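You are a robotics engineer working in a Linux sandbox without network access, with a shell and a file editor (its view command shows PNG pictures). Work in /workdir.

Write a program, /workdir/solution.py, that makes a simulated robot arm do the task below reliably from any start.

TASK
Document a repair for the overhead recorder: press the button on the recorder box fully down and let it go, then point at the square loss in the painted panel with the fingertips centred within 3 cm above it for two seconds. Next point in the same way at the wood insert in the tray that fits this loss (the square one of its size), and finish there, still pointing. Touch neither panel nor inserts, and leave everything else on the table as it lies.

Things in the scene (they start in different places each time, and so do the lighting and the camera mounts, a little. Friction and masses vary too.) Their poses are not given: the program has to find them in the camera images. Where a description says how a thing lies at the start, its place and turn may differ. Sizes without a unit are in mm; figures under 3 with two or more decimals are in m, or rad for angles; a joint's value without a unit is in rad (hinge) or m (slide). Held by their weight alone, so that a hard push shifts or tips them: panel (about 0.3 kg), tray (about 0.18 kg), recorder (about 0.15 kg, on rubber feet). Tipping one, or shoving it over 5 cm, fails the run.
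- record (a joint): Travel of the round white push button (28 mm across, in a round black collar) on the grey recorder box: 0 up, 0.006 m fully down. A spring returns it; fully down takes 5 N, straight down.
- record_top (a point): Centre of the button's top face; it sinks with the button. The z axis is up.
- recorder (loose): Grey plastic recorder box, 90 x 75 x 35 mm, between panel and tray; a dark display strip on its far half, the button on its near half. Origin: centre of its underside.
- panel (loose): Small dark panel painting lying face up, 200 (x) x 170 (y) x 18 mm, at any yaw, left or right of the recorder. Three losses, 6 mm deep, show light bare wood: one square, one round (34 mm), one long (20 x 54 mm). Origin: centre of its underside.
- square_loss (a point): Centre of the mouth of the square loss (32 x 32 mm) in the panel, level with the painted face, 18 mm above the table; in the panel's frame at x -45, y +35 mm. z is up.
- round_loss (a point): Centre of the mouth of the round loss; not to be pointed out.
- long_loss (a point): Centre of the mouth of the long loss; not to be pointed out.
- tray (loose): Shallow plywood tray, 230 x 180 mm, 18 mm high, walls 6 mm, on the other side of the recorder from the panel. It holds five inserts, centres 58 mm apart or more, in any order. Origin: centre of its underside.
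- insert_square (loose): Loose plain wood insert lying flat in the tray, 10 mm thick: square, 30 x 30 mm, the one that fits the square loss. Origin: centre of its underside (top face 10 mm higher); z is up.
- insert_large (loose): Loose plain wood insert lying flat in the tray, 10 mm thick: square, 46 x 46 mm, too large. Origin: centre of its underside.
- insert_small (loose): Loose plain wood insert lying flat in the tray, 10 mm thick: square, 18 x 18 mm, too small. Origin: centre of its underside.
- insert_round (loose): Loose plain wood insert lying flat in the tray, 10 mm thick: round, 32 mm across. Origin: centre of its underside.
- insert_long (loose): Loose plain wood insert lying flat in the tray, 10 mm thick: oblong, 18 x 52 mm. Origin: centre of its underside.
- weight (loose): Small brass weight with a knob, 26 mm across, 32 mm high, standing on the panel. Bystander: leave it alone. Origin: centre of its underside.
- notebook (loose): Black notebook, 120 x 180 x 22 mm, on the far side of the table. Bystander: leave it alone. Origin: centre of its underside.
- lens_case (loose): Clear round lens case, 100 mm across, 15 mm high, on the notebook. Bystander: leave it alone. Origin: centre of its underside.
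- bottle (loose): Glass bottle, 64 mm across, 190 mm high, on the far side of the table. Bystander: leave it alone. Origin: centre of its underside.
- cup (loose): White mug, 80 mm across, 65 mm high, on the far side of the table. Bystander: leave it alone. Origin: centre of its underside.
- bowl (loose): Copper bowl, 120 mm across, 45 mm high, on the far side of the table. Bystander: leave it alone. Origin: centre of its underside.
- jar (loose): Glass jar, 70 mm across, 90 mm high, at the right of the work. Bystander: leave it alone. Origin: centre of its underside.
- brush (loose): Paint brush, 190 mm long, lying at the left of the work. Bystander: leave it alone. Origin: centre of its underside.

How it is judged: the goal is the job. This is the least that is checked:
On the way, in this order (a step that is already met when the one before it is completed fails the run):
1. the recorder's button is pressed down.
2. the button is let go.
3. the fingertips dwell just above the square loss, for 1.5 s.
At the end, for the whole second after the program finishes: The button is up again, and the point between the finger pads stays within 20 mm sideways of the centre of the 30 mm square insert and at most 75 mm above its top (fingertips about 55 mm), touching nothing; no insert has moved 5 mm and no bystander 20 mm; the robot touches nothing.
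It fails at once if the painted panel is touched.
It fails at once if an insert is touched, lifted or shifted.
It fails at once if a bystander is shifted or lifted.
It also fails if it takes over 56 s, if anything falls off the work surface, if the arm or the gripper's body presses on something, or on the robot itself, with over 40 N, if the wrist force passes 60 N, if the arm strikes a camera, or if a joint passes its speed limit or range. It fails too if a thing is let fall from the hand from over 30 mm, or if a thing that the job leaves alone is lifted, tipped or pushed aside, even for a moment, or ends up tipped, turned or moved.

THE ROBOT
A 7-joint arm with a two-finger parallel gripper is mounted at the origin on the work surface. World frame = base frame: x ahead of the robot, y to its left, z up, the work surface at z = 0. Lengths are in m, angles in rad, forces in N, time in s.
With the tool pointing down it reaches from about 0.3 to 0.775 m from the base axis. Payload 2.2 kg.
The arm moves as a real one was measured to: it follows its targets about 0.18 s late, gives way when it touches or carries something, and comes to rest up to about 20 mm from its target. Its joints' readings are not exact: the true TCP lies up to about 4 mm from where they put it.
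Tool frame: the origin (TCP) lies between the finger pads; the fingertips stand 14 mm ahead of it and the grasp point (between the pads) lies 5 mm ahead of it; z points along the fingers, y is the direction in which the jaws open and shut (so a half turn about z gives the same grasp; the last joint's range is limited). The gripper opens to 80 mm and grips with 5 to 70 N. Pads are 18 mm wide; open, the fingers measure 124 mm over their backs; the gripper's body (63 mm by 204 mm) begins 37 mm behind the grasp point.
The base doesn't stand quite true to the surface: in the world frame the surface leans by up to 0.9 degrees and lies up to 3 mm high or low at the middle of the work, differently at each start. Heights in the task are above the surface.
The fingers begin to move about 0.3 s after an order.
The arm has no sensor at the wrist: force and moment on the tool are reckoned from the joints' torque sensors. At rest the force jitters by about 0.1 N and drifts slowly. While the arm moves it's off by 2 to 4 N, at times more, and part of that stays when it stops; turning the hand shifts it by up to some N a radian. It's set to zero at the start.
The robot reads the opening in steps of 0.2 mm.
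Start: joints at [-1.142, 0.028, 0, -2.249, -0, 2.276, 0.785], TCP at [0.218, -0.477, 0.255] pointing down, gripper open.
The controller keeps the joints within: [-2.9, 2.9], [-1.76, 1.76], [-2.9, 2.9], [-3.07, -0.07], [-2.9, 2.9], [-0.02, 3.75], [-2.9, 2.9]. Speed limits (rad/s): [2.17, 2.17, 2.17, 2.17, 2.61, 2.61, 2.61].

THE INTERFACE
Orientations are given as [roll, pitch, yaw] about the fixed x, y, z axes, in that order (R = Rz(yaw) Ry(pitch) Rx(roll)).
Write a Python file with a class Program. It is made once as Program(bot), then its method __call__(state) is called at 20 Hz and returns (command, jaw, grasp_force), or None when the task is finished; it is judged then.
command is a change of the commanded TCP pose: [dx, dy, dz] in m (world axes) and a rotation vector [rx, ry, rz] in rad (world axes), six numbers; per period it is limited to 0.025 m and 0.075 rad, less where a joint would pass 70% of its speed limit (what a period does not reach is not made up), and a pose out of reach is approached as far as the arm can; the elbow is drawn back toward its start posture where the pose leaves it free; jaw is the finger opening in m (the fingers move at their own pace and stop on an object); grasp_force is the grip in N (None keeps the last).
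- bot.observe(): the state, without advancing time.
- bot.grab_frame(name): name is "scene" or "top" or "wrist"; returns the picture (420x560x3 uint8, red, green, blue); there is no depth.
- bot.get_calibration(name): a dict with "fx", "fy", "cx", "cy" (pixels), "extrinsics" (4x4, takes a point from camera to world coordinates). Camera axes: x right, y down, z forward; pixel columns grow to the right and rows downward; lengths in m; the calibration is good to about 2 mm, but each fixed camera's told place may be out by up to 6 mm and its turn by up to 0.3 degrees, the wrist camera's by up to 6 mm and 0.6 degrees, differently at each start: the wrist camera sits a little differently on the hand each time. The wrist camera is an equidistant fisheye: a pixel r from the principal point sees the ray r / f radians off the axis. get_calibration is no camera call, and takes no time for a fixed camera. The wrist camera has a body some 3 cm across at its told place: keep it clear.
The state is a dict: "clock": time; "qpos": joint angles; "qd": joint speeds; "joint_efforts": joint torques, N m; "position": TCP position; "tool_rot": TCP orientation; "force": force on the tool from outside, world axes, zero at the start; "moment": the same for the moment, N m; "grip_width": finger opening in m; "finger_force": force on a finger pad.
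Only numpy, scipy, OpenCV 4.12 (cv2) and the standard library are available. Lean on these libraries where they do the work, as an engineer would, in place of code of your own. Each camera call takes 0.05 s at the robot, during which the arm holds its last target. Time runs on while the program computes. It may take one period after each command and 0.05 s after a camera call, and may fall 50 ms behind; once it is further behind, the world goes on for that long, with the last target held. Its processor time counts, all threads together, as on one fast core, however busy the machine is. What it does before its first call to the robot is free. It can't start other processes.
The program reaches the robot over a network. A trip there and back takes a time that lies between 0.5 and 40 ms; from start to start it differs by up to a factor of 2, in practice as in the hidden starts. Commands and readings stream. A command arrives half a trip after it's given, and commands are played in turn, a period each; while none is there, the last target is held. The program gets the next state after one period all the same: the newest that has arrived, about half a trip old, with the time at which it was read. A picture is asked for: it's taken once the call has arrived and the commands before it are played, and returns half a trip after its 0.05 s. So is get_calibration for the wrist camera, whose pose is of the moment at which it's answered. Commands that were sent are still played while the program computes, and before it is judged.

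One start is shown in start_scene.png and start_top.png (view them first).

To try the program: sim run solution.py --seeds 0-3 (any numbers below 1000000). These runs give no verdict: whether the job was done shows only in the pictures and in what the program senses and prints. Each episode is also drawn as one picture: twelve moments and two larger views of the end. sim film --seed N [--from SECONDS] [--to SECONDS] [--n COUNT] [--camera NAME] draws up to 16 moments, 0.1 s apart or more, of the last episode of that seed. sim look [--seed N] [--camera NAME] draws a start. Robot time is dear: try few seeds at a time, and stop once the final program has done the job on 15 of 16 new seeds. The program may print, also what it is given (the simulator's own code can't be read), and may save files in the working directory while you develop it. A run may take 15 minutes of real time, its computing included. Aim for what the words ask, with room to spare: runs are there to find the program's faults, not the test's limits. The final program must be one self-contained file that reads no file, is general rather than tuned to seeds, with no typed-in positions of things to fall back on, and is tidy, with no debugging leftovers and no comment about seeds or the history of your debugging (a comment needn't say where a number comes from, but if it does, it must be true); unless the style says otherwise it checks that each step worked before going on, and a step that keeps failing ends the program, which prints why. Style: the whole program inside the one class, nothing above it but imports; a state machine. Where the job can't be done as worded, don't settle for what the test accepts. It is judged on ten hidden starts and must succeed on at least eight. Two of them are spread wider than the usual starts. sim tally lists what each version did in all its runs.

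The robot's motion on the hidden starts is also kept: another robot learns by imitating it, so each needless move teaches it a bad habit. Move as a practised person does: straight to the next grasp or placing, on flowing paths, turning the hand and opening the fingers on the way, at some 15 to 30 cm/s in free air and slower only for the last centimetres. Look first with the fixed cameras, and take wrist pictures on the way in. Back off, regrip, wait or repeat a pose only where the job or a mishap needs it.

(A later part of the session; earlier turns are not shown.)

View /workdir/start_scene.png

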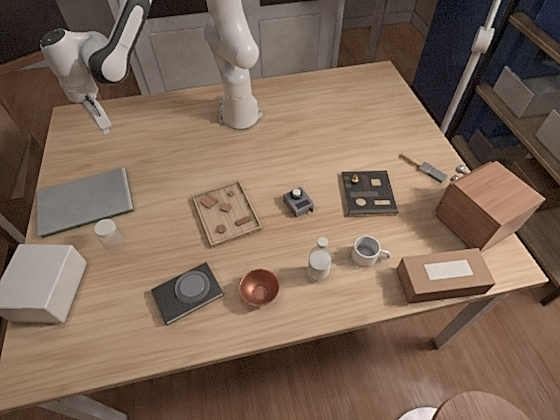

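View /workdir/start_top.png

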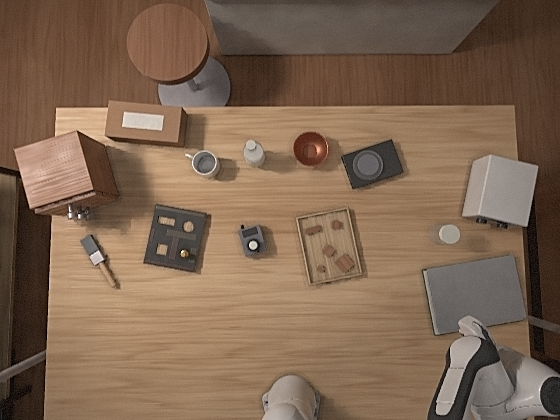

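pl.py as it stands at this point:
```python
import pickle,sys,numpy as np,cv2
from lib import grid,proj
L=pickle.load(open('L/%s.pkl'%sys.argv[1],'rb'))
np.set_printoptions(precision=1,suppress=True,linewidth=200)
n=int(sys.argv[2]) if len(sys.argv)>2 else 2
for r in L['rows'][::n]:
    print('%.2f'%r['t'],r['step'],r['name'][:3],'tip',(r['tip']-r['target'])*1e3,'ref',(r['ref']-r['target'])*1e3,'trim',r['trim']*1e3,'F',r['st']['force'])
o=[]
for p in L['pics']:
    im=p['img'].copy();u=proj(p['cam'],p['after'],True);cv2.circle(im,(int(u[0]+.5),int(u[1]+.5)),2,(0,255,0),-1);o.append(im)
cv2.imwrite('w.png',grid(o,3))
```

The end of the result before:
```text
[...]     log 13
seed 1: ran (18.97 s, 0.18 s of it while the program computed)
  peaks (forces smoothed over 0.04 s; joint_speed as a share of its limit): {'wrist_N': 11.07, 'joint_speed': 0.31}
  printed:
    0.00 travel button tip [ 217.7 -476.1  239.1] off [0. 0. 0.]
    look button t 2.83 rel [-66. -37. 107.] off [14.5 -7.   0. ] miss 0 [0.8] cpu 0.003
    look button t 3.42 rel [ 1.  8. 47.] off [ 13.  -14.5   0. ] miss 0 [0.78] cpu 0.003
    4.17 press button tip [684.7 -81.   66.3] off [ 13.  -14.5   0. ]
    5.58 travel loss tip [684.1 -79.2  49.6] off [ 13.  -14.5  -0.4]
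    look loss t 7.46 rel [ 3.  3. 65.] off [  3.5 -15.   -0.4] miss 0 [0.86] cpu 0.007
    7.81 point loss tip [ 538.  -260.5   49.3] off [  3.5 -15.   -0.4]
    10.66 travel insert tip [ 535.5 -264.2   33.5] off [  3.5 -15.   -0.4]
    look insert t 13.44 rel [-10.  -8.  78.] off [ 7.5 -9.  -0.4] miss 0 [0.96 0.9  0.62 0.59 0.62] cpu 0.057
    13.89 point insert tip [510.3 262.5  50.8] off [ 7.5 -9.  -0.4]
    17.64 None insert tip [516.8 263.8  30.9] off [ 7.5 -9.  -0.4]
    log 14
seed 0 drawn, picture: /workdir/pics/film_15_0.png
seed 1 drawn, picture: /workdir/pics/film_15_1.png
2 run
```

```bash
cd /workdir; python3 pl.py 13 2 | cut -c1-170 | awk 'NR<95'; cp w.png w1.png; python3 pl.py 14 2 | cut -c1-170| awk 'NR>20 && NR<155'; python3 -c "
import cv2,numpy as np;cv2.imwrite('w.png',np.vstack([cv2.imread('w1.png'),cv2.imread('w.png')]))"
```

View /workdir/w.png

```text
0.00 travel but tip [-350.3 -426.1  183.1] ref [-350.3 -426.1  183.1] trim [0. 0. 0. 0. 0. 0.] F [0. 0. 0.]
0.49 travel but tip [-350.3 -426.1  183.1] ref [-347.  -422.1  182.3] trim [0. 0. 0. 0. 0. 0.] F [-0.  -0.1 -0.1]
0.59 travel but tip [-350.3 -426.1  183.1] ref [-339.3 -412.8  180.5] trim [0. 0. 0. 0. 0. 0.] F [ 0.  -0.1 -0.1]
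0.69 travel but tip [-350.  -425.3  182.4] ref [-327.3 -398.1  177.6] trim [0.3 0.4 0.  0.  0.  0. ] F [-0.8 -0.7  0.4]
0.79 travel but tip [-346.2 -421.7  180. ] ref [-311.1 -378.4  173.8] trim [1.1 1.4 0.  0.  0.  0. ] F [-2.  -0.5  0.8]
0.89 travel but tip [-335.3 -412.3  175.2] ref [-294.1 -357.8  169.7] trim [ 2.1  3.   0.2 -0.   0.   0. ] F [-2.2 -1.6  0.1]
0.99 travel but tip [-316.5 -394.4  169.8] ref [-277.2 -337.2  165.7] trim [ 2.7  4.8  0.6 -0.1  0.   0. ] F [-0.2 -1.1 -0.9]
1.09 travel but tip [-293.7 -369.7  165.6] ref [-260.2 -316.5  161.6] trim [ 2.5  6.1  1.2 -0.3  0.   0. ] F [-1.1 -1.5 -0.8]
1.19 travel but tip [-273.3 -343.1  163.3] ref [-243.3 -295.9  157.6] trim [ 1.8  6.5  1.6 -0.4 -0.1  0. ] F [-0.2  0.7 -0.8]
1.29 travel but tip [-258.8 -319.8  162.1] ref [-226.3 -275.3  153.5] trim [ 1.2  6.5  1.7 -0.4 -0.2  0. ] F [-1.4 -1.1  1.1]
1.39 travel but tip [-248.1 -301.   160. ] ref [-209.4 -254.7  149.5] trim [ 1.2  6.6  1.5 -0.4 -0.3  0. ] F [-2.3  0.5 -1.3]
1.49 travel but tip [-236.1 -284.   156. ] ref [-192.4 -234.1  145.4] trim [ 1.9  7.1  1.4 -0.4 -0.4  0. ] F [-2.3 -0.9 -1. ]
1.59 travel but tip [-220.3 -264.3  152. ] ref [-175.5 -213.4  141.4] trim [ 2.9  7.9  1.2 -0.4 -0.4  0. ] F [-3.7 -0.1 -0.6]
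1.69 travel but tip [-200.5 -240.7  148.9] ref [-158.5 -192.8  137.3] trim [ 3.6  8.3  0.9 -0.4 -0.4  0. ] F [-3.9 -0.  -1.5]
1.79 travel but tip [-180.3 -215.2  145.4] ref [-141.6 -172.2  133.3] trim [ 3.9  8.3  0.6 -0.4 -0.4  0. ] F [-2.3  0.4 -1.5]
1.89 travel but tip [-163.5 -191.2  140.8] ref [-124.6 -151.6  129.2] trim [ 4.1  7.7  0.2 -0.4 -0.4  0.1] F [-2.6  0.8 -1.3]
1.99 travel but tip [-150.1 -170.6  135.3] ref [-107.7 -131.   125. ] trim [ 4.6  7.1  0.1 -0.4 -0.4  0.8] F [-3.1  0.9 -1.8]
2.09 travel but tip [-136.7 -152.4  130.6] ref [ -90.7 -110.4  120.8] trim [ 5.6  6.8  0.  -0.4 -0.4  2.5] F [-6.   0.2 -2.7]
2.19 travel but tip [-120.6 -134.8  127.3] ref [-73.8 -89.8 116.3] trim [ 6.9  6.7 -0.1 -0.4 -0.4  4.7] F [-5.7 -0.6 -1.4]
2.29 travel but tip [-101.6 -115.2  124.6] ref [-56.9 -69.3 111.6] trim [ 8.   6.8 -0.4 -0.4 -0.4  6.9] F [-8.2 -0.  -0.6]
2.39 travel but tip [-81.8 -93.3 121. ] ref [-40.2 -48.9 106.1] trim [ 8.6  6.9 -0.8 -0.4 -0.4  9. ] F [-7.5 -1.4 -2.1]
2.49 travel but tip [-63.8 -70.6 115.7] ref [-25.1 -30.5  99.1] trim [ 9.1  6.7 -1.2 -0.4 -0.4 10.8] F [-6.8 -2.3 -2.3]
2.67 travel but tip [-38.5 -39.9 103.5] ref [-15.3 -20.3  89.7] trim [ 9.5  6.1 -1.4 -0.4 -0.4 11.8] F [-6.7 -0.7 -0.7]
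2.77 travel but tip [-27.9 -27.   97.1] ref [-7.1 -9.5 77.5] trim [ 9.6  5.1 -1.4 -0.4 -0.4 12. ] F [-8.5 -1.5 -1.3]
2.88 travel but tip [-19.5 -19.5  91.8] ref [-2.6 -3.6 61.9] trim [ 9.8  4.6 -1.5 -0.4 -0.4 12.2] F [-8.5 -2.8 -0.5]
2.98 travel but tip [-11.8 -12.8  85.2] ref [-0.8 -1.2 46.7] trim [10.   4.6 -2.2 -0.4 -0.4 12.2] F [-7.3 -1.8  0.7]
3.08 travel but tip [-5.2 -5.3 74. ] ref [-0.2 -0.4 34. ] trim [10.1  4.6 -3.4 -0.4 -0.4 12.2] F [-5.4 -1.8  0.2]
3.27 recover but tip [ 0.4  5.9 38.7] ref [-0.1 -0.2 36.6] trim [10.   3.8 -3.5 -0.4 -0.4 11.5] F [-7.2 -1.9  1. ]
3.37 recover but tip [ 0.2  6.9 23.1] ref [-0.1 -0.2 52.6] trim [10.   2.9 -2.4 -0.7 -0.4 10.9] F [-8.6 -2.1 -0.5]
3.47 recover but tip [ 0.8  3.4 18.7] ref [-0.1 -0.1 66.4] trim [ 9.9  2.3  0.1 -0.9 -0.4 10.5] F [-11.   -0.5  -1.4]
3.57 recover but tip [ 6.3 -1.2 28.9] ref [-0.  -0.1 73.3] trim [ 9.4  2.3  3.  -1.  -0.4 10.4] F [-10.   -1.4  -3.7]
3.67 recover but tip [10.7 -4.  49.8] ref [-0.  -0.  76.7] trim [ 8.2  2.6  5.  -1.  -0.3 10.4] F [-8.2 -2.3 -3.1]
3.77 recover but tip [11.5 -3.4 72.5] ref [-0.  -0.  78.4] trim [ 6.7  3.1  5.1 -0.9 -0.1 10.4] F [-8.  -2.5 -2.3]
3.87 recover but tip [10.5  0.4 87.8] ref [-0.  -0.  79.2] trim [ 5.4  3.1  3.8 -0.8  0.2 10.4] F [-8.  -3.1 -0.3]
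3.97 recover but tip [ 6.8  4.5 89.4] ref [-0.  -0.  79.6] trim [ 4.4  2.7  2.2 -0.7  0.4 10.4] F [-8.  -2.1  0.6]
4.15 travel but tip [ 5.2 13.  75.7] ref [ 7.5 10.5 79.8] trim [ 4.3  2.3  1.9 -0.6  0.4 10.4] F [-8.4  0.3  0.4]
4.25 travel but tip [ 4.8  9.1 72.3] ref [ 3.7  5.1 74.6] trim [ 4.6  2.3  2.7 -0.6  0.3 10.4] F [-6.9 -0.2 -0.1]
4.35 travel but tip [ 5.8  7.3 72.9] ref [ 1.8  2.5 62.3] trim [ 4.7  2.5  3.5 -0.6  0.2 10.4] F [-8.2 -0.7 -2.2]
4.45 travel but tip [ 7.6  7.3 74.8] ref [ 0.9  1.2 46.9] trim [ 4.4  2.5  3.6 -0.6  0.2 10.4] F [-8.2 -0.9 -2.2]
4.55 travel but tip [ 7.5  6.6 73.6] ref [ 0.4  0.6 34.1] trim [ 3.9  2.2  2.5 -0.6  0.2 10.4] F [-7.8 -0.6 -0.5]
4.65 travel but tip [ 5.3  4.5 65.4] ref [ 0.2  0.3 24. ] trim [ 3.4  1.9  0.5 -0.6  0.2 10.4] F [-8.3 -1.4  0.9]
4.75 travel but tip [ 1.6  1.9 48.2] ref [ 0.1  0.1 16.5] trim [ 3.2  1.7 -1.1 -0.6  0.2 10.4] F [-8.1 -1.9  0.4]
4.85 press but tip [-1.5  0.2 27.1] ref [ 0.1  0.1 12. ] trim [ 3.2  1.7 -1.4 -0.6  0.2 10.4] F [-7.6 -2.5 -0.5]
4.95 press but tip [-4.   0.2  9.7] ref [0.1 0.1 9.5] trim [ 3.2  1.7 -1.4 -0.6  0.2 10.4] F [-8.2 -1.4 -2.5]
5.05 press but tip [-4.8  1.4  2. ] ref [0.1 0.1 7. ] trim [ 3.2  1.7 -1.4 -0.6  0.2 10.4] F [-9.7 -2.6 -0.1]
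5.15 press but tip [-1.8  1.8  4.1] ref [0.1 0.1 4.5] trim [ 3.2  1.7 -1.4 -0.6  0.2 10.4] F [-10.1  -2.4  -1.7]
5.25 press but tip [2.4 2.1 7.3] ref [0.1 0.1 2. ] trim [ 3.2  1.7 -1.4 -0.6  0.2 10.4] F [-9.9 -2.8 -0.8]
5.35 press but tip [3.  1.6 7.4] ref [ 0.1  0.1 -0.5] trim [ 3.2  1.7 -1.4 -0.6  0.2 10.4] F [-9.5 -2.1 -0.9]
5.45 press but tip [1.8 0.6 5.3] ref [ 0.1  0.1 -3. ] trim [ 3.2  1.7 -1.4 -0.6  0.2 10.4] F [-8.8 -2.5  0.3]
5.55 press but tip [ 0.4 -0.   1.3] ref [ 0.1  0.1 -5.5] trim [ 3.2  1.7 -1.4 -0.6  0.2 10.4] F [-7.2 -2.1  2.1]
5.65 press but tip [ 0.4  0.1 -1.2] ref [ 0.1  0.1 -8. ] trim [ 3.2  1.7 -1.4 -0.6  0.2 10.4] F [-9.4 -2.9  3.6]
5.75 press but tip [ 0.5  0.1 -2.2] ref [  0.1   0.1 -10.5] trim [ 3.2  1.7 -1.4 -0.6  0.2 10.4] F [-9.3 -3.2  4.4]
5.85 press but tip [ 0.4  0.1 -2.6] ref [  0.1   0.1 -12.4] trim [ 3.2  1.7 -1.4 -0.6  0.2 10.4] F [-9.4 -2.9  4.6]
5.95 press but tip [ 0.5  0.1 -3.5] ref [  0.1   0.1 -13. ] trim [ 3.2  1.7 -1.4 -0.6  0.2 10.4] F [-13.2  -2.9  13.4]
6.05 travel los tip [ -33.6 -183.3   32. ] ref [ -34.1 -183.4   32. ] trim [ 3.2  1.7 -1.9 -0.6  0.2 10.4] F [-12.9  -3.   13.1]
6.15 travel los tip [ -33.6 -183.4   31.9] ref [ -34.1 -183.4   37.2] trim [ 3.2  1.7 -2.9 -0.6  0.2 10.4] F [-13.6  -2.8  14.7]
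6.25 travel los tip [ -33.6 -183.4   32.1] ref [ -34.1 -183.3   49.5] trim [ 3.2  1.7 -3.3 -0.6  0.2 10.4] F [-12.   -3.2   9.4]
6.35 travel los tip [ -33.5 -183.4   32.4] ref [ -33.9 -182.2   68.7] trim [ 3.2  1.7 -3.  -0.6  0.2 10.4] F [-10.5  -3.    4.3]
6.45 travel los tip [ -32.3 -183.3   34.9] ref [ -33.  -177.3   87.3] trim [ 3.1  1.7 -1.5 -0.6  0.2 10.4] F [-10.4  -2.7   0.7]
6.55 travel los tip [ -30.6 -183.    44.7] ref [ -31.2 -168.    99.6] trim [ 2.8  1.8  1.2 -0.6  0.2 10.4] F [-8.9 -2.8 -3.9]
6.65 travel los tip [ -28.8 -181.3   64.2] ref [ -28.7 -154.6  107.3] trim [ 2.4  2.3  3.7 -0.6  0.2 10.4] F [-8.  -2.3 -3.3]
6.75 travel los tip [ -27.2 -175.7   89.7] ref [ -25.3 -136.3  112.3] trim [ 1.9  3.2  4.9 -0.6  0.2 10.4] F [-8.5 -2.  -2.1]
6.85 travel los tip [ -25.7 -163.9  112.2] ref [ -20.7 -111.3  115.2] trim [ 1.5  4.2  4.3 -0.6  0.3 10.2] F [-8.7 -2.5 -1.8]
6.95 travel los tip [ -24.2 -145.4  123.4] ref [-15.8 -84.7 116.1] trim [ 1.4  5.3  2.8 -0.6  0.6  9.5] F [-9.2 -3.8  1.6]
7.05 travel los tip [ -24.5 -120.7  121.9] ref [-10.8 -58.2 115.2] trim [ 1.5  6.2  1.6 -0.6  1.   8.7] F [-8.9 -4.2 -0.4]
7.15 travel los tip [-25.1 -92.2 115.4] ref [ -6.2 -33.2 112. ] trim [ 2.4  6.7  1.4 -0.6  1.   8.1] F [-9.5 -2.9  0.3]
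7.25 travel los tip [-20.8 -63.3 110.7] ref [ -3.3 -17.7 106.4] trim [ 3.6  6.7  1.7 -0.6  1.   7.6] F [-7.7 -2.6 -3.2]
7.35 travel los tip [-12.6 -37.  110. ] ref [-1.6 -8.4 97.1] trim [ 4.4  6.6  2.  -0.6  1.   7.2] F [-8.1 -3.4 -1.7]
7.45 travel los tip [ -5.2 -16.8 110.5] ref [-0.7 -3.7 84.4] trim [ 4.5  5.9  1.7 -0.6  1.2  6.8] F [-6.8 -3.8 -2. ]
7.55 travel los tip [ -1.6  -4.7 107. ] ref [-0.2 -1.2 67.7] trim [ 4.5  5.   0.6 -0.8  1.3  6.4] F [-5.9 -1.2  0.6]
7.65 travel los tip [-3.2 -0.7 96.2] ref [-0.1 -0.4 52.3] trim [ 4.6  4.3 -0.8 -0.9  1.3  6.1] F [-5.7 -0.6  0.9]
7.83 travel los tip [-12.3  -4.6  61.6] ref [-7.5 -2.1 39.4] trim [ 5.1  4.2 -1.6 -0.9  1.3  5.8] F [-6.2 -0.5  0.2]
7.93 travel los tip [-11.6  -4.5  42.3] ref [-3.7 -1.  29.2] trim [ 5.5  4.4 -1.1 -0.9  1.3  5.7] F [-6.4 -1.3 -1.5]
8.03 travel los tip [-10.4  -2.6  30.8] ref [-1.8 -0.5 21.7] trim [ 6.   4.5  0.1 -1.   1.2  5.6] F [-7.7 -2.1 -0.5]
8.13 point los tip [-6.9  0.7 27.9] ref [-0.9 -0.2 17. ] trim [ 6.4  4.4  0.7 -1.   1.1  5.4] F [-7.8 -1.8 -0.5]
8.23 point los tip [-2.8  3.2 28.5] ref [-0.4 -0.1 17. ] trim [ 6.4  4.   0.4 -1.   1.1  5.1] F [-8.6 -2.1  0.4]
8.33 point los tip [-1.   2.9 26.6] ref [-0.2 -0.1 17. ] trim [ 6.4  3.6 -0.4 -1.   1.1  4.8] F [-8.6 -2.1  2.1]
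8.43 point los tip [-1.5  0.7 20.9] ref [-0.1 -0.  17. ] trim [ 6.4  3.5 -0.9 -1.   1.1  4.6] F [-8.4 -1.7  1.8]
8.53 point los tip [-2.2 -1.4 14.4] ref [-0.1 -0.  17. ] trim [ 6.6  3.5 -0.8 -1.   1.1  4.6] F [-7.3 -1.3  0.7]
8.63 point los tip [-2.  -1.6 10.9] ref [-0. -0. 17.] trim [ 6.8  3.7 -0.1 -1.   1.1  4.6] F [-8.1 -2.1  0.1]
8.73 point los tip [-0.2  0.  11.9] ref [-0. -0. 17.] trim [ 6.8  3.7  0.5 -1.   1.1  4.5] F [-8.1 -2.2 -0.5]
8.83 point los tip [ 2.7  2.2 14.3] ref [-0. -0. 17.] trim [ 6.6  3.5  0.9 -1.   1.1  4.3] F [-8.4 -1.9 -1. ]
8.93 point los tip [ 4.   3.1 15.3] ref [-0. -0. 17.] trim [ 6.2  3.2  1.1 -1.   1.1  4. ] F [-8.5 -1.8 -0.8]
9.03 point los tip [ 4.2  2.1 15.3] ref [-0. -0. 17.] trim [ 5.7  2.9  1.2 -1.   1.1  3.7] F [-8.8 -2.  -0.9]
9.13 point los tip [ 4.5  0.5 15.2] ref [-0. -0. 17.] trim [ 5.2  2.9  1.4 -1.   1.1  3.5] F [-9.1 -1.6 -1.1]
9.23 point los tip [ 4.7 -0.4 15.2] ref [-0. -0. 17.] trim [ 4.7  2.9  1.6 -1.   1.1  3.4] F [-8.9 -1.5 -0.6]
9.33 point los tip [ 4.6 -0.1 15.1] ref [-0. -0. 17.] trim [ 4.1  2.9  1.7 -1.   1.1  3.3] F [-8.5 -1.5 -0.2]
9.43 point los tip [ 4.4  1.  15.1] ref [-0. -0. 17.] trim [ 3.6  2.9  1.9 -1.   1.1  3.1] F [-8.7 -2.1 -0.6]
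9.53 point los tip [ 4.1  2.  15.1] ref [-0. -0. 17.] trim [ 3.1  2.7  2.1 -1.   1.1  2.8] F [-7.9 -2.6 -0.9]
9.63 point los tip [ 4.   2.1 15. ] ref [-0. -0. 17.] trim [ 2.7  2.5  2.3 -1.   1.1  2.6] F [-8.2 -2.6 -0.8]
9.73 point los tip [ 4.   1.3 14.8] ref [-0. -0. 17.] trim [ 2.2  2.3  2.5 -1.   1.1  2.5] F [-8.  -2.8 -0.7]
9.83 point los tip [ 3.9  0.3 14.6] ref [-0. -0. 17.] trim [ 1.8  2.3  2.7 -1.   1.1  2.5] F [-7.8 -2.6 -0.3]
9.93 point los tip [ 3.8 -0.  14.5] ref [-0. -0. 17.] trim [ 1.3  2.3  3.  -1.   1.1  2.5] F [-8.  -2.8  0.1]
10.03 point los tip [ 3.6  0.5 14.4] ref [-0. -0. 17.] trim [ 0.9  2.3  3.3 -1.   1.1  2.5] F [-8.3 -3.  -0.1]
2.40 travel but tip [-135.1 -118.5  125. ] ref [-88.2 -80.4 114.9] trim [10.2  5.1 -0.6 -0.2  0.2  0.8] F [ 2.1  3.8 -0.6]
2.50 travel but tip [-114.2  -97.   120.2] ref [-68.5 -62.4 110.5] trim [10.6  4.7 -0.6 -0.2  0.5  0.8] F [ 0.3  3.8 -1. ]
2.60 travel but tip [-95.3 -79.  115.8] ref [-49.  -44.6 105.3] trim [10.9  4.1 -0.6 -0.2  0.8  1.1] F [ 1.1  4.2 -1.2]
2.70 travel but tip [-77.2 -64.  112.1] ref [-31.1 -28.4  98.6] trim [11.5  3.9 -0.6 -0.2  1.1  1.7] F [ 0.7  3.7 -0.4]
2.88 travel but tip [-56.5 -28.1 104.8] ref [-27.3 -10.7  89.4] trim [11.8  3.8 -1.  -0.2  1.3  2.4] F [1.5 3.6 0.6]
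2.98 travel but tip [-41.9 -13.6  98.6] ref [-13.1  -5.   77.6] trim [11.6  3.  -1.1 -0.2  1.4  2.5] F [0.7 4.1 0.6]
3.08 travel but tip [-31.   -5.1  91.4] ref [-5.3 -1.5 62.1] trim [11.7  2.1 -1.3 -0.2  1.6  2.6] F [0.6 5.2 1.7]
3.18 travel but tip [-20.2  -2.   83. ] ref [-2.  -0.2 46.9] trim [12.   1.5 -1.8 -0.2  1.7  2.8] F [1.3 5.3 1.4]
3.28 travel but tip [-9.5 -1.3 71.4] ref [-0.8  0.1 34.2] trim [12.1  1.2 -2.6 -0.2  1.8  3.1] F [2.3 4.9 1.8]
3.48 travel but tip [ 2.   8.6 38. ] ref [ 0.7  5.4 24. ] trim [11.9  1.1 -2.6 -0.2  1.7  3.4] F [3.  5.4 1.7]
3.58 travel but tip [ 3.2 10.5 23.5] ref [ 0.4  2.6 16.6] trim [11.6  0.8 -1.5 -0.3  1.5  3.6] F [ 4.6  6.5 -0.4]
3.67 travel but tip [ 4.  10.1 16.9] ref [ 0.2  1.3 12. ] trim [11.3  0.3 -0.4 -0.3  1.4  3.8] F [ 3.4  6.4 -1.1]
3.77 travel but tip [ 4.7  6.3 16.4] ref [ 0.1  0.6 12. ] trim [10.8 -0.1  0.  -0.3  1.4  3.8] F [ 3.4  8.  -2.1]
3.88 travel but tip [ 4.5  1.  16. ] ref [ 0.   0.3 12. ] trim [10.3 -0.1 -0.  -0.3  1.4  3.9] F [ 2.8  7.9 -1.7]
3.98 travel but tip [ 3.9 -3.1 15. ] ref [ 0.   0.2 12. ] trim [ 9.9  0.3 -0.3 -0.2  1.4  3.9] F [ 2.8  7.1 -0.4]
4.08 travel but tip [ 3.6 -3.4 12.8] ref [ 0.   0.1 12. ] trim [ 9.5  0.7 -0.3 -0.2  1.4  3.9] F [ 2.5  7.  -0.6]
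4.17 press but tip [ 3.7 -0.5 10.3] ref [ 0.  0. 12.] trim [ 9.3  0.9 -0.3 -0.2  1.4  3.9] F [ 2.6  5.8 -0.7]
4.28 press but tip [3.9 2.6 9. ] ref [0.  0.  9.5] trim [ 9.3  0.9 -0.3 -0.2  1.4  3.9] F [ 2.4  5.3 -1.2]
4.38 press but tip [4.  3.4 8.6] ref [0. 0. 7.] trim [ 9.3  0.9 -0.3 -0.2  1.4  3.9] F [ 1.7  5.7 -1.1]
4.47 press but tip [3.9 1.5 8.3] ref [0.  0.  4.5] trim [ 9.3  0.9 -0.3 -0.2  1.4  3.9] F [ 1.6  5.7 -1.4]
4.58 press but tip [ 3.6 -1.4  8. ] ref [0. 0. 2.] trim [ 9.3  0.9 -0.3 -0.2  1.4  3.9] F [ 2.3  6.3 -1.5]
4.67 press but tip [ 3.4 -2.8  6.9] ref [ 0.   0.  -0.5] trim [ 9.3  0.9 -0.3 -0.2  1.4  3.9] F [ 1.7  5.9 -0.6]
4.78 press but tip [ 3.4 -1.7  4.2] ref [ 0.  0. -3.] trim [ 9.3  0.9 -0.3 -0.2  1.4  3.9] F [1.8 5.5 0.4]
4.88 press but tip [3.3 0.9 0.2] ref [ 0.   0.  -5.5] trim [ 9.3  0.9 -0.3 -0.2  1.4  3.9] F [2.6 4.6 1.2]
4.97 press but tip [ 3.2  1.4 -2.6] ref [ 0.   0.  -7.4] trim [ 9.3  0.9 -0.3 -0.2  1.4  3.9] F [1.9 4.3 3.5]
5.08 press but tip [ 3.2  1.3 -3.1] ref [ 0.   0.  -8.6] trim [ 9.3  0.9 -0.3 -0.2  1.4  3.9] F [1.5 5.  4.6]
5.17 press but tip [ 3.2  1.3 -3.3] ref [ 0.   0.  -9.9] trim [ 9.3  0.9 -0.3 -0.2  1.4  3.9] F [1.8 5.5 4.8]
5.28 press but tip [ 3.2  1.3 -3.8] ref [  0.    0.  -11.1] trim [ 9.3  0.9 -0.3 -0.2  1.4  3.9] F [1.9 5.8 5.3]
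5.38 press but tip [ 3.1  1.3 -5. ] ref [  0.    0.  -12.4] trim [ 9.3  0.9 -0.3 -0.2  1.4  3.9] F [1.6 5.7 6.2]
5.47 press but tip [ 3.2  1.3 -6.3] ref [  0.   0. -13.] trim [ 9.3  0.9 -0.3 -0.2  1.4  3.9] F [-1.3  5.8 12.1]
5.58 travel los tip [138.9 183.5  32. ] ref [135.8 182.2  32. ] trim [ 9.1  0.8 -0.7 -0.2  1.4  3.9] F [-0.9  5.5 12.3]
5.67 travel los tip [138.9 183.5  32. ] ref [135.8 182.2  37.2] trim [ 8.8  0.7 -1.4 -0.2  1.4  3.9] F [-1.4  5.7 12.8]
5.78 travel los tip [139.  183.5  32.2] ref [135.7 182.1  49.5] trim [ 8.4  0.6 -1.6 -0.2  1.4  3.9] F [-1.2  5.6  9.8]
5.88 travel los tip [139.1 183.4  32.6] ref [134.9 181.   68.7] trim [ 8.   0.5 -1.2 -0.2  1.4  3.9] F [-0.7  5.4  6.2]
5.97 travel los tip [140.6 182.9  36.3] ref [131.7 176.8  86. ] trim [ 7.5  0.4  0.2 -0.2  1.4  3.9] F [-1.5  5.4  1.8]
6.08 travel los tip [143.1 181.3  47.2] ref [125.6 168.6  98. ] trim [ 6.6  0.4  2.5 -0.2  1.4  3.9] F [ 2.3  5.1 -1.5]
6.17 travel los tip [144.3 177.8  66.7] ref [117.1 157.2 105.7] trim [ 5.1  0.3  4.6 -0.1  1.6  3.9] F [ 1.3  5.  -2.2]
6.28 travel los tip [142.5 172.1  91.2] ref [105.4 141.5 111. ] trim [ 3.1 -0.1  5.4  0.1  1.8  3.9] F [ 1.8  5.8 -1.5]
6.38 travel los tip [135.1 163.3 111.4] ref [ 89.9 120.7 114.3] trim [ 0.8 -0.7  4.7  0.5  1.9  3.9] F [ 2.1  5.9 -0. ]
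6.47 travel los tip [120.3 149.2 119.5] ref [ 73.8  99.1 115.8] trim [-1.1 -1.5  3.4  0.8  2.   3.9] F [5.1 6.7 0.3]
6.58 travel los tip [101.1 128.5 116.5] ref [ 57.7  77.4 116. ] trim [-2.4 -2.2  2.7  1.   2.   3.9] F [5.3 7.7 0. ]
6.67 travel los tip [ 82.1 103.2 108.9] ref [ 41.6  55.8 115.1] trim [-3.2 -2.4  3.1  1.2  1.9  3.9] F [3.5 6.5 0.5]
6.78 travel los tip [ 65.1  77.6 104.4] ref [ 25.9  34.8 112.4] trim [-3.8 -2.2  4.4  1.2  1.6  3.9] F [ 3.3  5.2 -0.5]
6.88 travel los tip [ 49.8  55.3 106.5] ref [ 14.1  18.9 107.1] trim [-4.4 -1.7  5.6  1.2  1.4  3.9] F [ 4.1  6.1 -1.2]
6.97 travel los tip [ 35.3  36.9 112.5] ref [ 7.2  9.6 99. ] trim [-5.1 -1.4  5.8  1.2  1.3  3.9] F [5.7 6.4 0.5]
7.08 travel los tip [ 20.9  21.7 116. ] ref [ 3.2  4.3 86.8] trim [-5.6 -1.2  4.9  1.2  1.3  3.9] F [4.2 3.8 0.6]
7.17 travel los tip [  8.4  10.1 111.5] ref [ 1.1  1.5 71. ] trim [-5.5 -0.8  3.4  1.2  1.3  3.9] F [2.7 4.1 1.5]
7.28 travel los tip [-1.3  3.5 99.1] ref [ 0.3  0.5 55.1] trim [-4.9 -0.5  1.9  1.2  1.3  3.9] F [2.  3.6 1.9]
7.46 travel los tip [ 2.9  3.  65.2] ref [ 9.6  0.6 41.7] trim [-4.  -0.4  1.   1.2  1.3  3.9] F [1.9 2.8 3. ]
7.56 travel los tip [ 1.7  3.7 46.8] ref [ 4.7  0.3 31. ] trim [-3.  -0.7  1.3  1.2  1.2  3.9] F [1.5 4.6 0.7]
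7.66 travel los tip [ 1.6  3.8 36. ] ref [ 2.3  0.1 22.9] trim [-2.1 -1.   2.2  1.2  1.1  3.9] F [2.9 4.3 0.2]
7.76 travel los tip [ 2.2  3.2 32.2] ref [ 1.1  0.1 17.7] trim [-1.7 -1.3  2.4  1.2  0.9  3.9] F [3.7 4.8 1.9]
7.86 point los tip [ 2.2  2.  31.1] ref [ 0.5  0.  17. ] trim [-1.6 -1.5  1.9  1.2  0.8  3.9] F [3.6 5.1 2.3]
7.96 point los tip [ 1.4  0.3 27.8] ref [ 0.3  0.  17. ] trim [-1.6 -1.6  1.   1.2  0.8  3.9] F [4.3 4.1 2.8]
8.06 point los tip [-0.2 -0.9 21.4] ref [ 0.1  0.  17. ] trim [-1.5 -1.5  0.4  1.2  0.8  3.9] F [3.9 4.2 2.8]
8.16 point los tip [-1.8 -0.8 14.6] ref [ 0.1  0.  17. ] trim [-1.4 -1.5  0.6  1.2  0.8  3.9] F [4.3 4.7 2.4]
8.26 point los tip [-2.6 -0.4 11.2] ref [ 0.  0. 17.] trim [-1.1 -1.5  1.2  1.2  0.8  3.9] F [3.6 4.9 1.8]
8.36 point los tip [-2.4 -0.5 11.7] ref [ 0.  0. 17.] trim [-0.8 -1.5  1.9  1.2  0.7  3.9] F [3.4 4.6 2. ]
8.46 point los tip [-1.6 -0.8 13.3] ref [ 0.  0. 17.] trim [-0.6 -1.5  2.3  1.2  0.7  3.9] F [2.8 5.2 1. ]
8.56 point los tip [-0.8 -1.2 15.1] ref [ 0.  0. 17.] trim [-0.6 -1.4  2.6  1.2  0.7  3.9] F [2.4 5.1 1. ]
8.66 point los tip [-0.5 -1.4 15.9] ref [ 0.  0. 17.] trim [-0.6 -1.3  2.7  1.2  0.7  3.9] F [2.2 5.1 0.8]
8.76 point los tip [-0.5 -1.4 15.9] ref [ 0.  0. 17.] trim [-0.6 -1.1  2.7  1.2  0.7  3.9] F [2.1 5.2 0.7]
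8.86 point los tip [-0.5 -1.4 15.9] ref [ 0.  0. 17.] trim [-0.6 -1.   2.8  1.2  0.7  3.9] F [2.  5.2 0.6]
8.96 point los tip [-0.5 -1.4 15.9] ref [ 0.  0. 17.] trim [-0.6 -0.9  2.9  1.3  0.7  3.9] F [2.  5.3 0.7]
9.06 point los tip [-0.5 -1.4 15.9] ref [ 0.  0. 17.] trim [-0.6 -0.8  3.   1.3  0.7  3.9] F [2.2 5.3 0.8]
9.16 point los tip [-0.5 -1.4 15.9] ref [ 0.  0. 17.] trim [-0.6 -0.7  3.1  1.3  0.7  3.9] F [2.3 5.2 0.9]
9.26 point los tip [-0.5 -1.4 15.9] ref [ 0.  0. 17.] trim [-0.6 -0.5  3.1  1.3  0.7  3.9] F [2.2 5.3 0.8]
9.36 point los tip [-0.5 -1.4 15.9] ref [ 0.  0. 17.] trim [-0.6 -0.4  3.2  1.3  0.7  3.9] F [2.2 5.3 0.9]
9.46 point los tip [-0.5 -1.4 15.9] ref [ 0.  0. 17.] trim [-0.6 -0.3  3.3  1.4  0.7  3.9] F [2.3 5.2 0.9]
9.56 point los tip [-0.5 -1.4 15.9] ref [ 0.  0. 17.] trim [-0.6 -0.2  3.4  1.4  0.7  3.9] F [2.3 5.2 0.9]
9.66 point los tip [-0.5 -1.4 15.9] ref [ 0.  0. 17.] trim [-0.6 -0.1  3.5  1.4  0.7  3.9] F [2.3 5.3 1. ]
9.76 point los tip [-0.5 -1.4 15.9] ref [ 0.  0. 17.] trim [-0.6  0.1  3.5  1.4  0.7  3.9] F [2.2 5.3 1.1]
9.86 point los tip [-0.5 -1.4 15.9] ref [ 0.  0. 17.] trim [-0.6  0.2  3.6  1.4  0.7  3.9] F [2.2 5.3 1.1]
9.96 point los tip [-0.4 -1.4 15.9] ref [ 0.  0. 17.] trim [-0.6  0.3  3.7  1.5  0.7  3.9] F [2.1 5.2 1.1]
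10.06 point los tip [-0.4 -1.3 15.9] ref [ 0.  0. 17.] trim [-0.6  0.4  3.8  1.5  0.7  3.9] F [2.2 5.2 1. ]
10.16 point los tip [-0.4 -1.2 15.9] ref [ 0.  0. 17.] trim [-0.6  0.5  3.9  1.5  0.7  3.9] F [2.3 5.  1.1]
10.26 point los tip [-0.3 -1.2 15.9] ref [ 0.  0. 17.] trim [-0.6  0.6  3.9  1.5  0.7  3.9] F [2.3 5.1 1. ]
10.36 point los tip [-0.3 -1.1 15.9] ref [ 0.  0. 17.] trim [-0.6  0.7  4.   1.5  0.7  3.9] F [2.3 5.  1.1]
10.46 point los tip [-0.3 -1.1 15.9] ref [ 0.  0. 17.] trim [-0.6  0.7  4.1  1.5  0.7  3.9] F [2.4 5.  1.1]
10.56 point los tip [-0.3 -1.1 15.9] ref [ 0.  0. 17.] trim [-0.6  0.8  4.2  1.5  0.7  3.9] F [2.4 5.  1.1]
10.66 travel ins tip [  24.  -521.7   18.9] ref [  24.3 -520.7   20. ] trim [-0.6  0.9  4.3  1.5  0.7  3.9] F [2.4 5.  1.2]
10.76 travel ins tip [  24.  -521.7   18.9] ref [  24.3 -520.7   25.2] trim [-0.6  1.   4.3  1.5  0.7  3.9] F [2.4 4.8 1.1]
10.86 travel ins tip [  24.  -521.6   18.9] ref [  24.2 -520.4   37.5] trim [-0.6  1.   4.5  1.5  0.7  3.9] F [2.6 4.9 1.2]
10.96 travel ins tip [  24.4 -521.8   19.8] ref [  24.1 -517.8   55. ] trim [-0.6  1.1  5.2  1.5  0.7  3.9] F [2.2 5.  0. ]
11.06 travel ins tip [  26.3 -522.6   25. ] ref [  23.8 -510.3   68.9] trim [-0.7  1.3  6.6  1.7  0.7  3.9] F [ 3.   5.8 -1.4]
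11.16 travel ins tip [  28.4 -522.5   37.9] ref [  23.2 -498.    78.9] trim [-1.1  1.9  8.4  1.8  0.7  4. ] F [ 3.   4.1 -2.2]
11.26 travel ins tip [  30.6 -519.4   58.1] ref [  22.4 -481.7   86.1] trim [-1.9  3.   9.6  1.8  0.7  4.4] F [ 2.9  2.2 -2.1]
11.36 travel ins tip [  31.2 -510.    79.4] ref [  21.4 -458.6   92.3] trim [-2.8  4.4  9.5  1.8  0.7  4.9] F [ 4.4  2.4 -1. ]
11.46 travel ins tip [  29.8 -492.9   94. ] ref [  20.1 -432.1   96.9] trim [-3.7  5.8  8.4  1.8  0.8  5.2] F [3.9 1.7 2.1]
11.56 travel ins tip [  25.4 -468.1   98. ] ref [  18.9 -405.3  100.2] trim [-4.3  6.8  7.4  1.8  0.9  5.2] F [3.1 3.4 0.9]
11.66 travel ins tip [  21.  -438.8   95.7] ref [  17.6 -378.4  102.8] trim [-4.4  7.3  7.1  1.8  0.9  5.2] F [ 2.6  2.5 -0.4]
11.76 travel ins tip [  19.5 -409.3   93.2] ref [  16.4 -351.6  104.8] trim [-4.4  7.3  7.7  1.5  0.8  5.1] F [ 2.8  4.6 -2.7]
11.86 travel ins tip [  20.  -382.2   95.2] ref [  15.1 -324.6  106.5] trim [-4.6  7.3  8.5  1.1  0.8  5.1] F [ 2.6  2.3 -1.3]
11.96 travel ins tip [  20.9 -357.3  101.8] ref [  13.9 -297.7  108. ] trim [-5.   7.3  9.   0.9  0.8  5.1] F [ 3.9  3.4 -0.3]
12.06 travel ins tip [  20.4 -332.6  109.1] ref [  12.6 -270.8  109.2] trim [-5.6  7.7  8.8  0.8  0.8  5.1] F [3.4 2.7 1. ]
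12.16 travel ins tip [  17.  -305.8  113.2] ref [  11.4 -243.8  110.2] trim [-6.   8.1  8.2  0.7  0.8  5.1] F [4.3 3.1 0. ]
12.26 travel ins tip [  12.1 -276.9  113.1] ref [  10.1 -216.9  111. ] trim [-6.   8.3  7.6  0.6  0.8  5.1] F [2.3 3.9 0.7]
12.36 travel ins tip [   8.4 -247.7  111. ] ref [   8.8 -189.9  111.6] trim [-5.7  8.3  7.5  0.5  0.7  5.1] F [ 2.6  3.7 -0.1]
12.46 travel ins tip [   6.4 -220.2  110.5] ref [   7.6 -162.9  111.9] trim [-5.3  8.2  7.5  0.5  0.6  5.1] F [2.3 4.9 2. ]
12.56 travel ins tip [   4.4 -194.7  110.9] ref [   6.3 -136.   111.9] trim [-4.8  8.2  7.5  0.5  0.6  5.1] F [2.9 4.8 1.5]
12.66 travel ins tip [   2.2 -170.1  112.1] ref [   5.1 -109.   111.4] trim [-4.2  8.4  7.5  0.5  0.6  5.1] F [1.7 6.2 1.4]
12.76 travel ins tip [   0.6 -144.6  114.7] ref [  3.8 -82.1 110. ] trim [-3.5  8.8  7.2  0.5  0.6  5.1] F [0.3 4.9 1.1]
12.86 travel ins tip [  -0.5 -117.3  117.7] ref [  2.6 -55.7 107. ] trim [-2.8  9.3  6.6  0.5  0.7  5.1] F [2.8 5.4 0.2]
12.96 travel ins tip [ -2.  -88.8 118.4] ref [  1.6 -33.5 101.5] trim [-2.1  9.6  5.5  0.4  1.   5.1] F [3.5 5.4 0.6]
13.06 travel ins tip [ -3.8 -61.2 115.5] ref [  0.9 -18.5  93.3] trim [-1.3  9.6  4.4  0.3  1.3  5.1] F [3.  5.4 1.1]
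13.16 travel ins tip [ -5.1 -36.7 109. ] ref [ 0.4 -8.3 80.6] trim [-0.5  9.4  3.5  0.2  1.4  5. ] F [1.5 4.8 1. ]
13.26 travel ins tip [ -6.3 -17.9  99.8] ref [ 0.1 -2.8 64.8] trim [0.4 8.8 2.7 0.1 1.4 4.8] F [2.9 7.2 1.3]
13.44 travel ins tip [-9.9 -7.9 77.6] ref [-4.  -6.8 49.9] trim [1.2 8.2 1.8 0.  1.3 4.6] F [3.3 6.6 2.2]
13.59 travel ins tip [-7.5 -6.8 57.2] ref [-2.  -3.1 37.5] trim [1.7 8.  1.7 0.  1.2 4.4] F [3.3 6.4 0.1]
13.69 travel ins tip [-6.1 -7.3 48.7] ref [-1.  -1.5 27.8] trim [2.  8.1 1.7 0.  0.9 4.3] F [3.2 6.8 0.8]
13.79 travel ins tip [-5.3 -5.3 42.5] ref [-0.5 -0.7 20.7] trim [2.3 8.3 1.4 0.  0.8 4.3] F [ 3.7  6.7 -0.4]
13.89 point ins tip [-5.2 -1.  36.2] ref [-0.2 -0.3 17. ] trim [2.7 8.2 0.7 0.  0.8 4.2] F [ 2.6  6.9 -0.4]
13.99 point ins tip [-5.3  3.1 28.2] ref [-0.1 -0.2 17. ] trim [3.3 7.8 0.1 0.  0.8 4.1] F [3.1 7.1 0.2]
14.09 point ins tip [-4.9  4.5 19.5] ref [-0.1 -0.1 17. ] trim [ 3.8  7.2 -0.1  0.   0.8  3.9] F [2.5 8.3 0.5]
14.19 point ins tip [-3.4  2.7 13.1] ref [-0. -0. 17.] trim [4.2 6.8 0.3 0.  0.8 3.8] F [3.1 8.2 0.2]
14.29 point ins tip [-1.1 -0.  11.5] ref [-0. -0. 17.] trim [4.3 6.8 1.  0.  0.8 3.8] F [ 1.8  8.1 -0.2]
14.39 point ins tip [ 1.6 -0.3 13. ] ref [-0. -0. 17.] trim [4.3 6.8 1.5 0.  0.8 3.8] F [ 1.1  6.8 -0.7]
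14.49 point ins tip [ 2.8  1.6 14.4] ref [-0. -0. 17.] trim [4.  6.7 1.8 0.  0.8 3.8] F [ 1.4  6.7 -1.1]
14.59 point ins tip [ 2.1  3.6 14.8] ref [-0. -0. 17.] trim [3.7 6.4 2.  0.  0.8 3.8] F [ 2.3  7.1 -1.1]
14.69 point ins tip [ 1.5  4.7 14.6] ref [-0. -0. 17.] trim [3.6 5.8 2.3 0.  0.8 3.6] F [ 2.4  7.1 -0.9]
14.79 point ins tip [ 1.7  4.1 14.4] ref [-0. -0. 17.] trim [3.5 5.3 2.5 0.  0.8 3.5] F [ 2.3  7.3 -0.8]
14.89 point ins tip [ 2.4  2.5 14.3] ref [-0. -0. 17.] trim [3.2 5.  2.8 0.  0.8 3.5] F [ 1.9  8.5 -0.7]
14.99 point ins tip [ 3.1  1.1 14.2] ref [-0. -0. 17.] trim [2.9 4.9 3.1 0.  0.8 3.5] F [ 1.8  8.3 -0.4]
15.09 point ins tip [ 3.1  0.9 14.1] ref [-0. -0. 17.] trim [2.6 4.8 3.4 0.  0.8 3.5] F [ 1.7  7.8 -0.3]
15.19 point ins tip [ 2.5  2.1 14.2] ref [-0. -0. 17.] trim [2.3 4.7 3.7 0.  0.8 3.5] F [ 2.   7.1 -0.4]
15.29 point ins tip [ 1.9  3.6 14.4] ref [-0. -0. 17.] trim [2.1 4.3 4.  0.  0.8 3.5] F [ 2.   7.1 -1.1]
15.39 point ins tip [ 1.8  4.1 14.7] ref [-0. -0. 17.] trim [1.9 3.9 4.2 0.  0.8 3.5] F [ 2.2  6.7 -1.2]
15.49 point ins tip [ 2.3  3.4 15. ] ref [-0. -0. 17.] trim [1.7 3.5 4.5 0.  0.8 3.5] F [ 2.1  6.8 -1.1]
15.59 point ins tip [ 3.1  2.1 15.1] ref [-0. -0. 17.] trim [1.4 3.2 4.6 0.  0.8 3.5] F [ 1.7  7.  -1.6]
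15.69 point ins tip [ 3.5  1.2 15.1] ref [-0. -0. 17.] trim [1.  3.1 4.8 0.  0.8 3.5] F [ 1.5  7.1 -1.5]
15.79 point ins tip [ 3.4  1.3 15. ] ref [-0. -0. 17.] trim [0.6 3.  5.  0.  0.8 3.5] F [ 1.4  7.  -1.5]
15.89 point ins tip [ 2.8  2.3 15. ] ref [-0. -0. 17.] trim [0.3 2.8 5.2 0.  0.8 3.5] F [ 1.   6.6 -1.9]
15.99 point ins tip [ 2.3  3.3 15.1] ref [-0. -0. 17.] trim [0.1 2.5 5.4 0.  0.8 3.5] F [ 0.9  6.2 -1.5]
16.09 point ins tip [ 2.   3.3 15.3] ref [-0. -0. 17.] trim [-0.1  2.1  5.5  0.   0.8  3.5] F [ 0.9  6.  -1.2]
```

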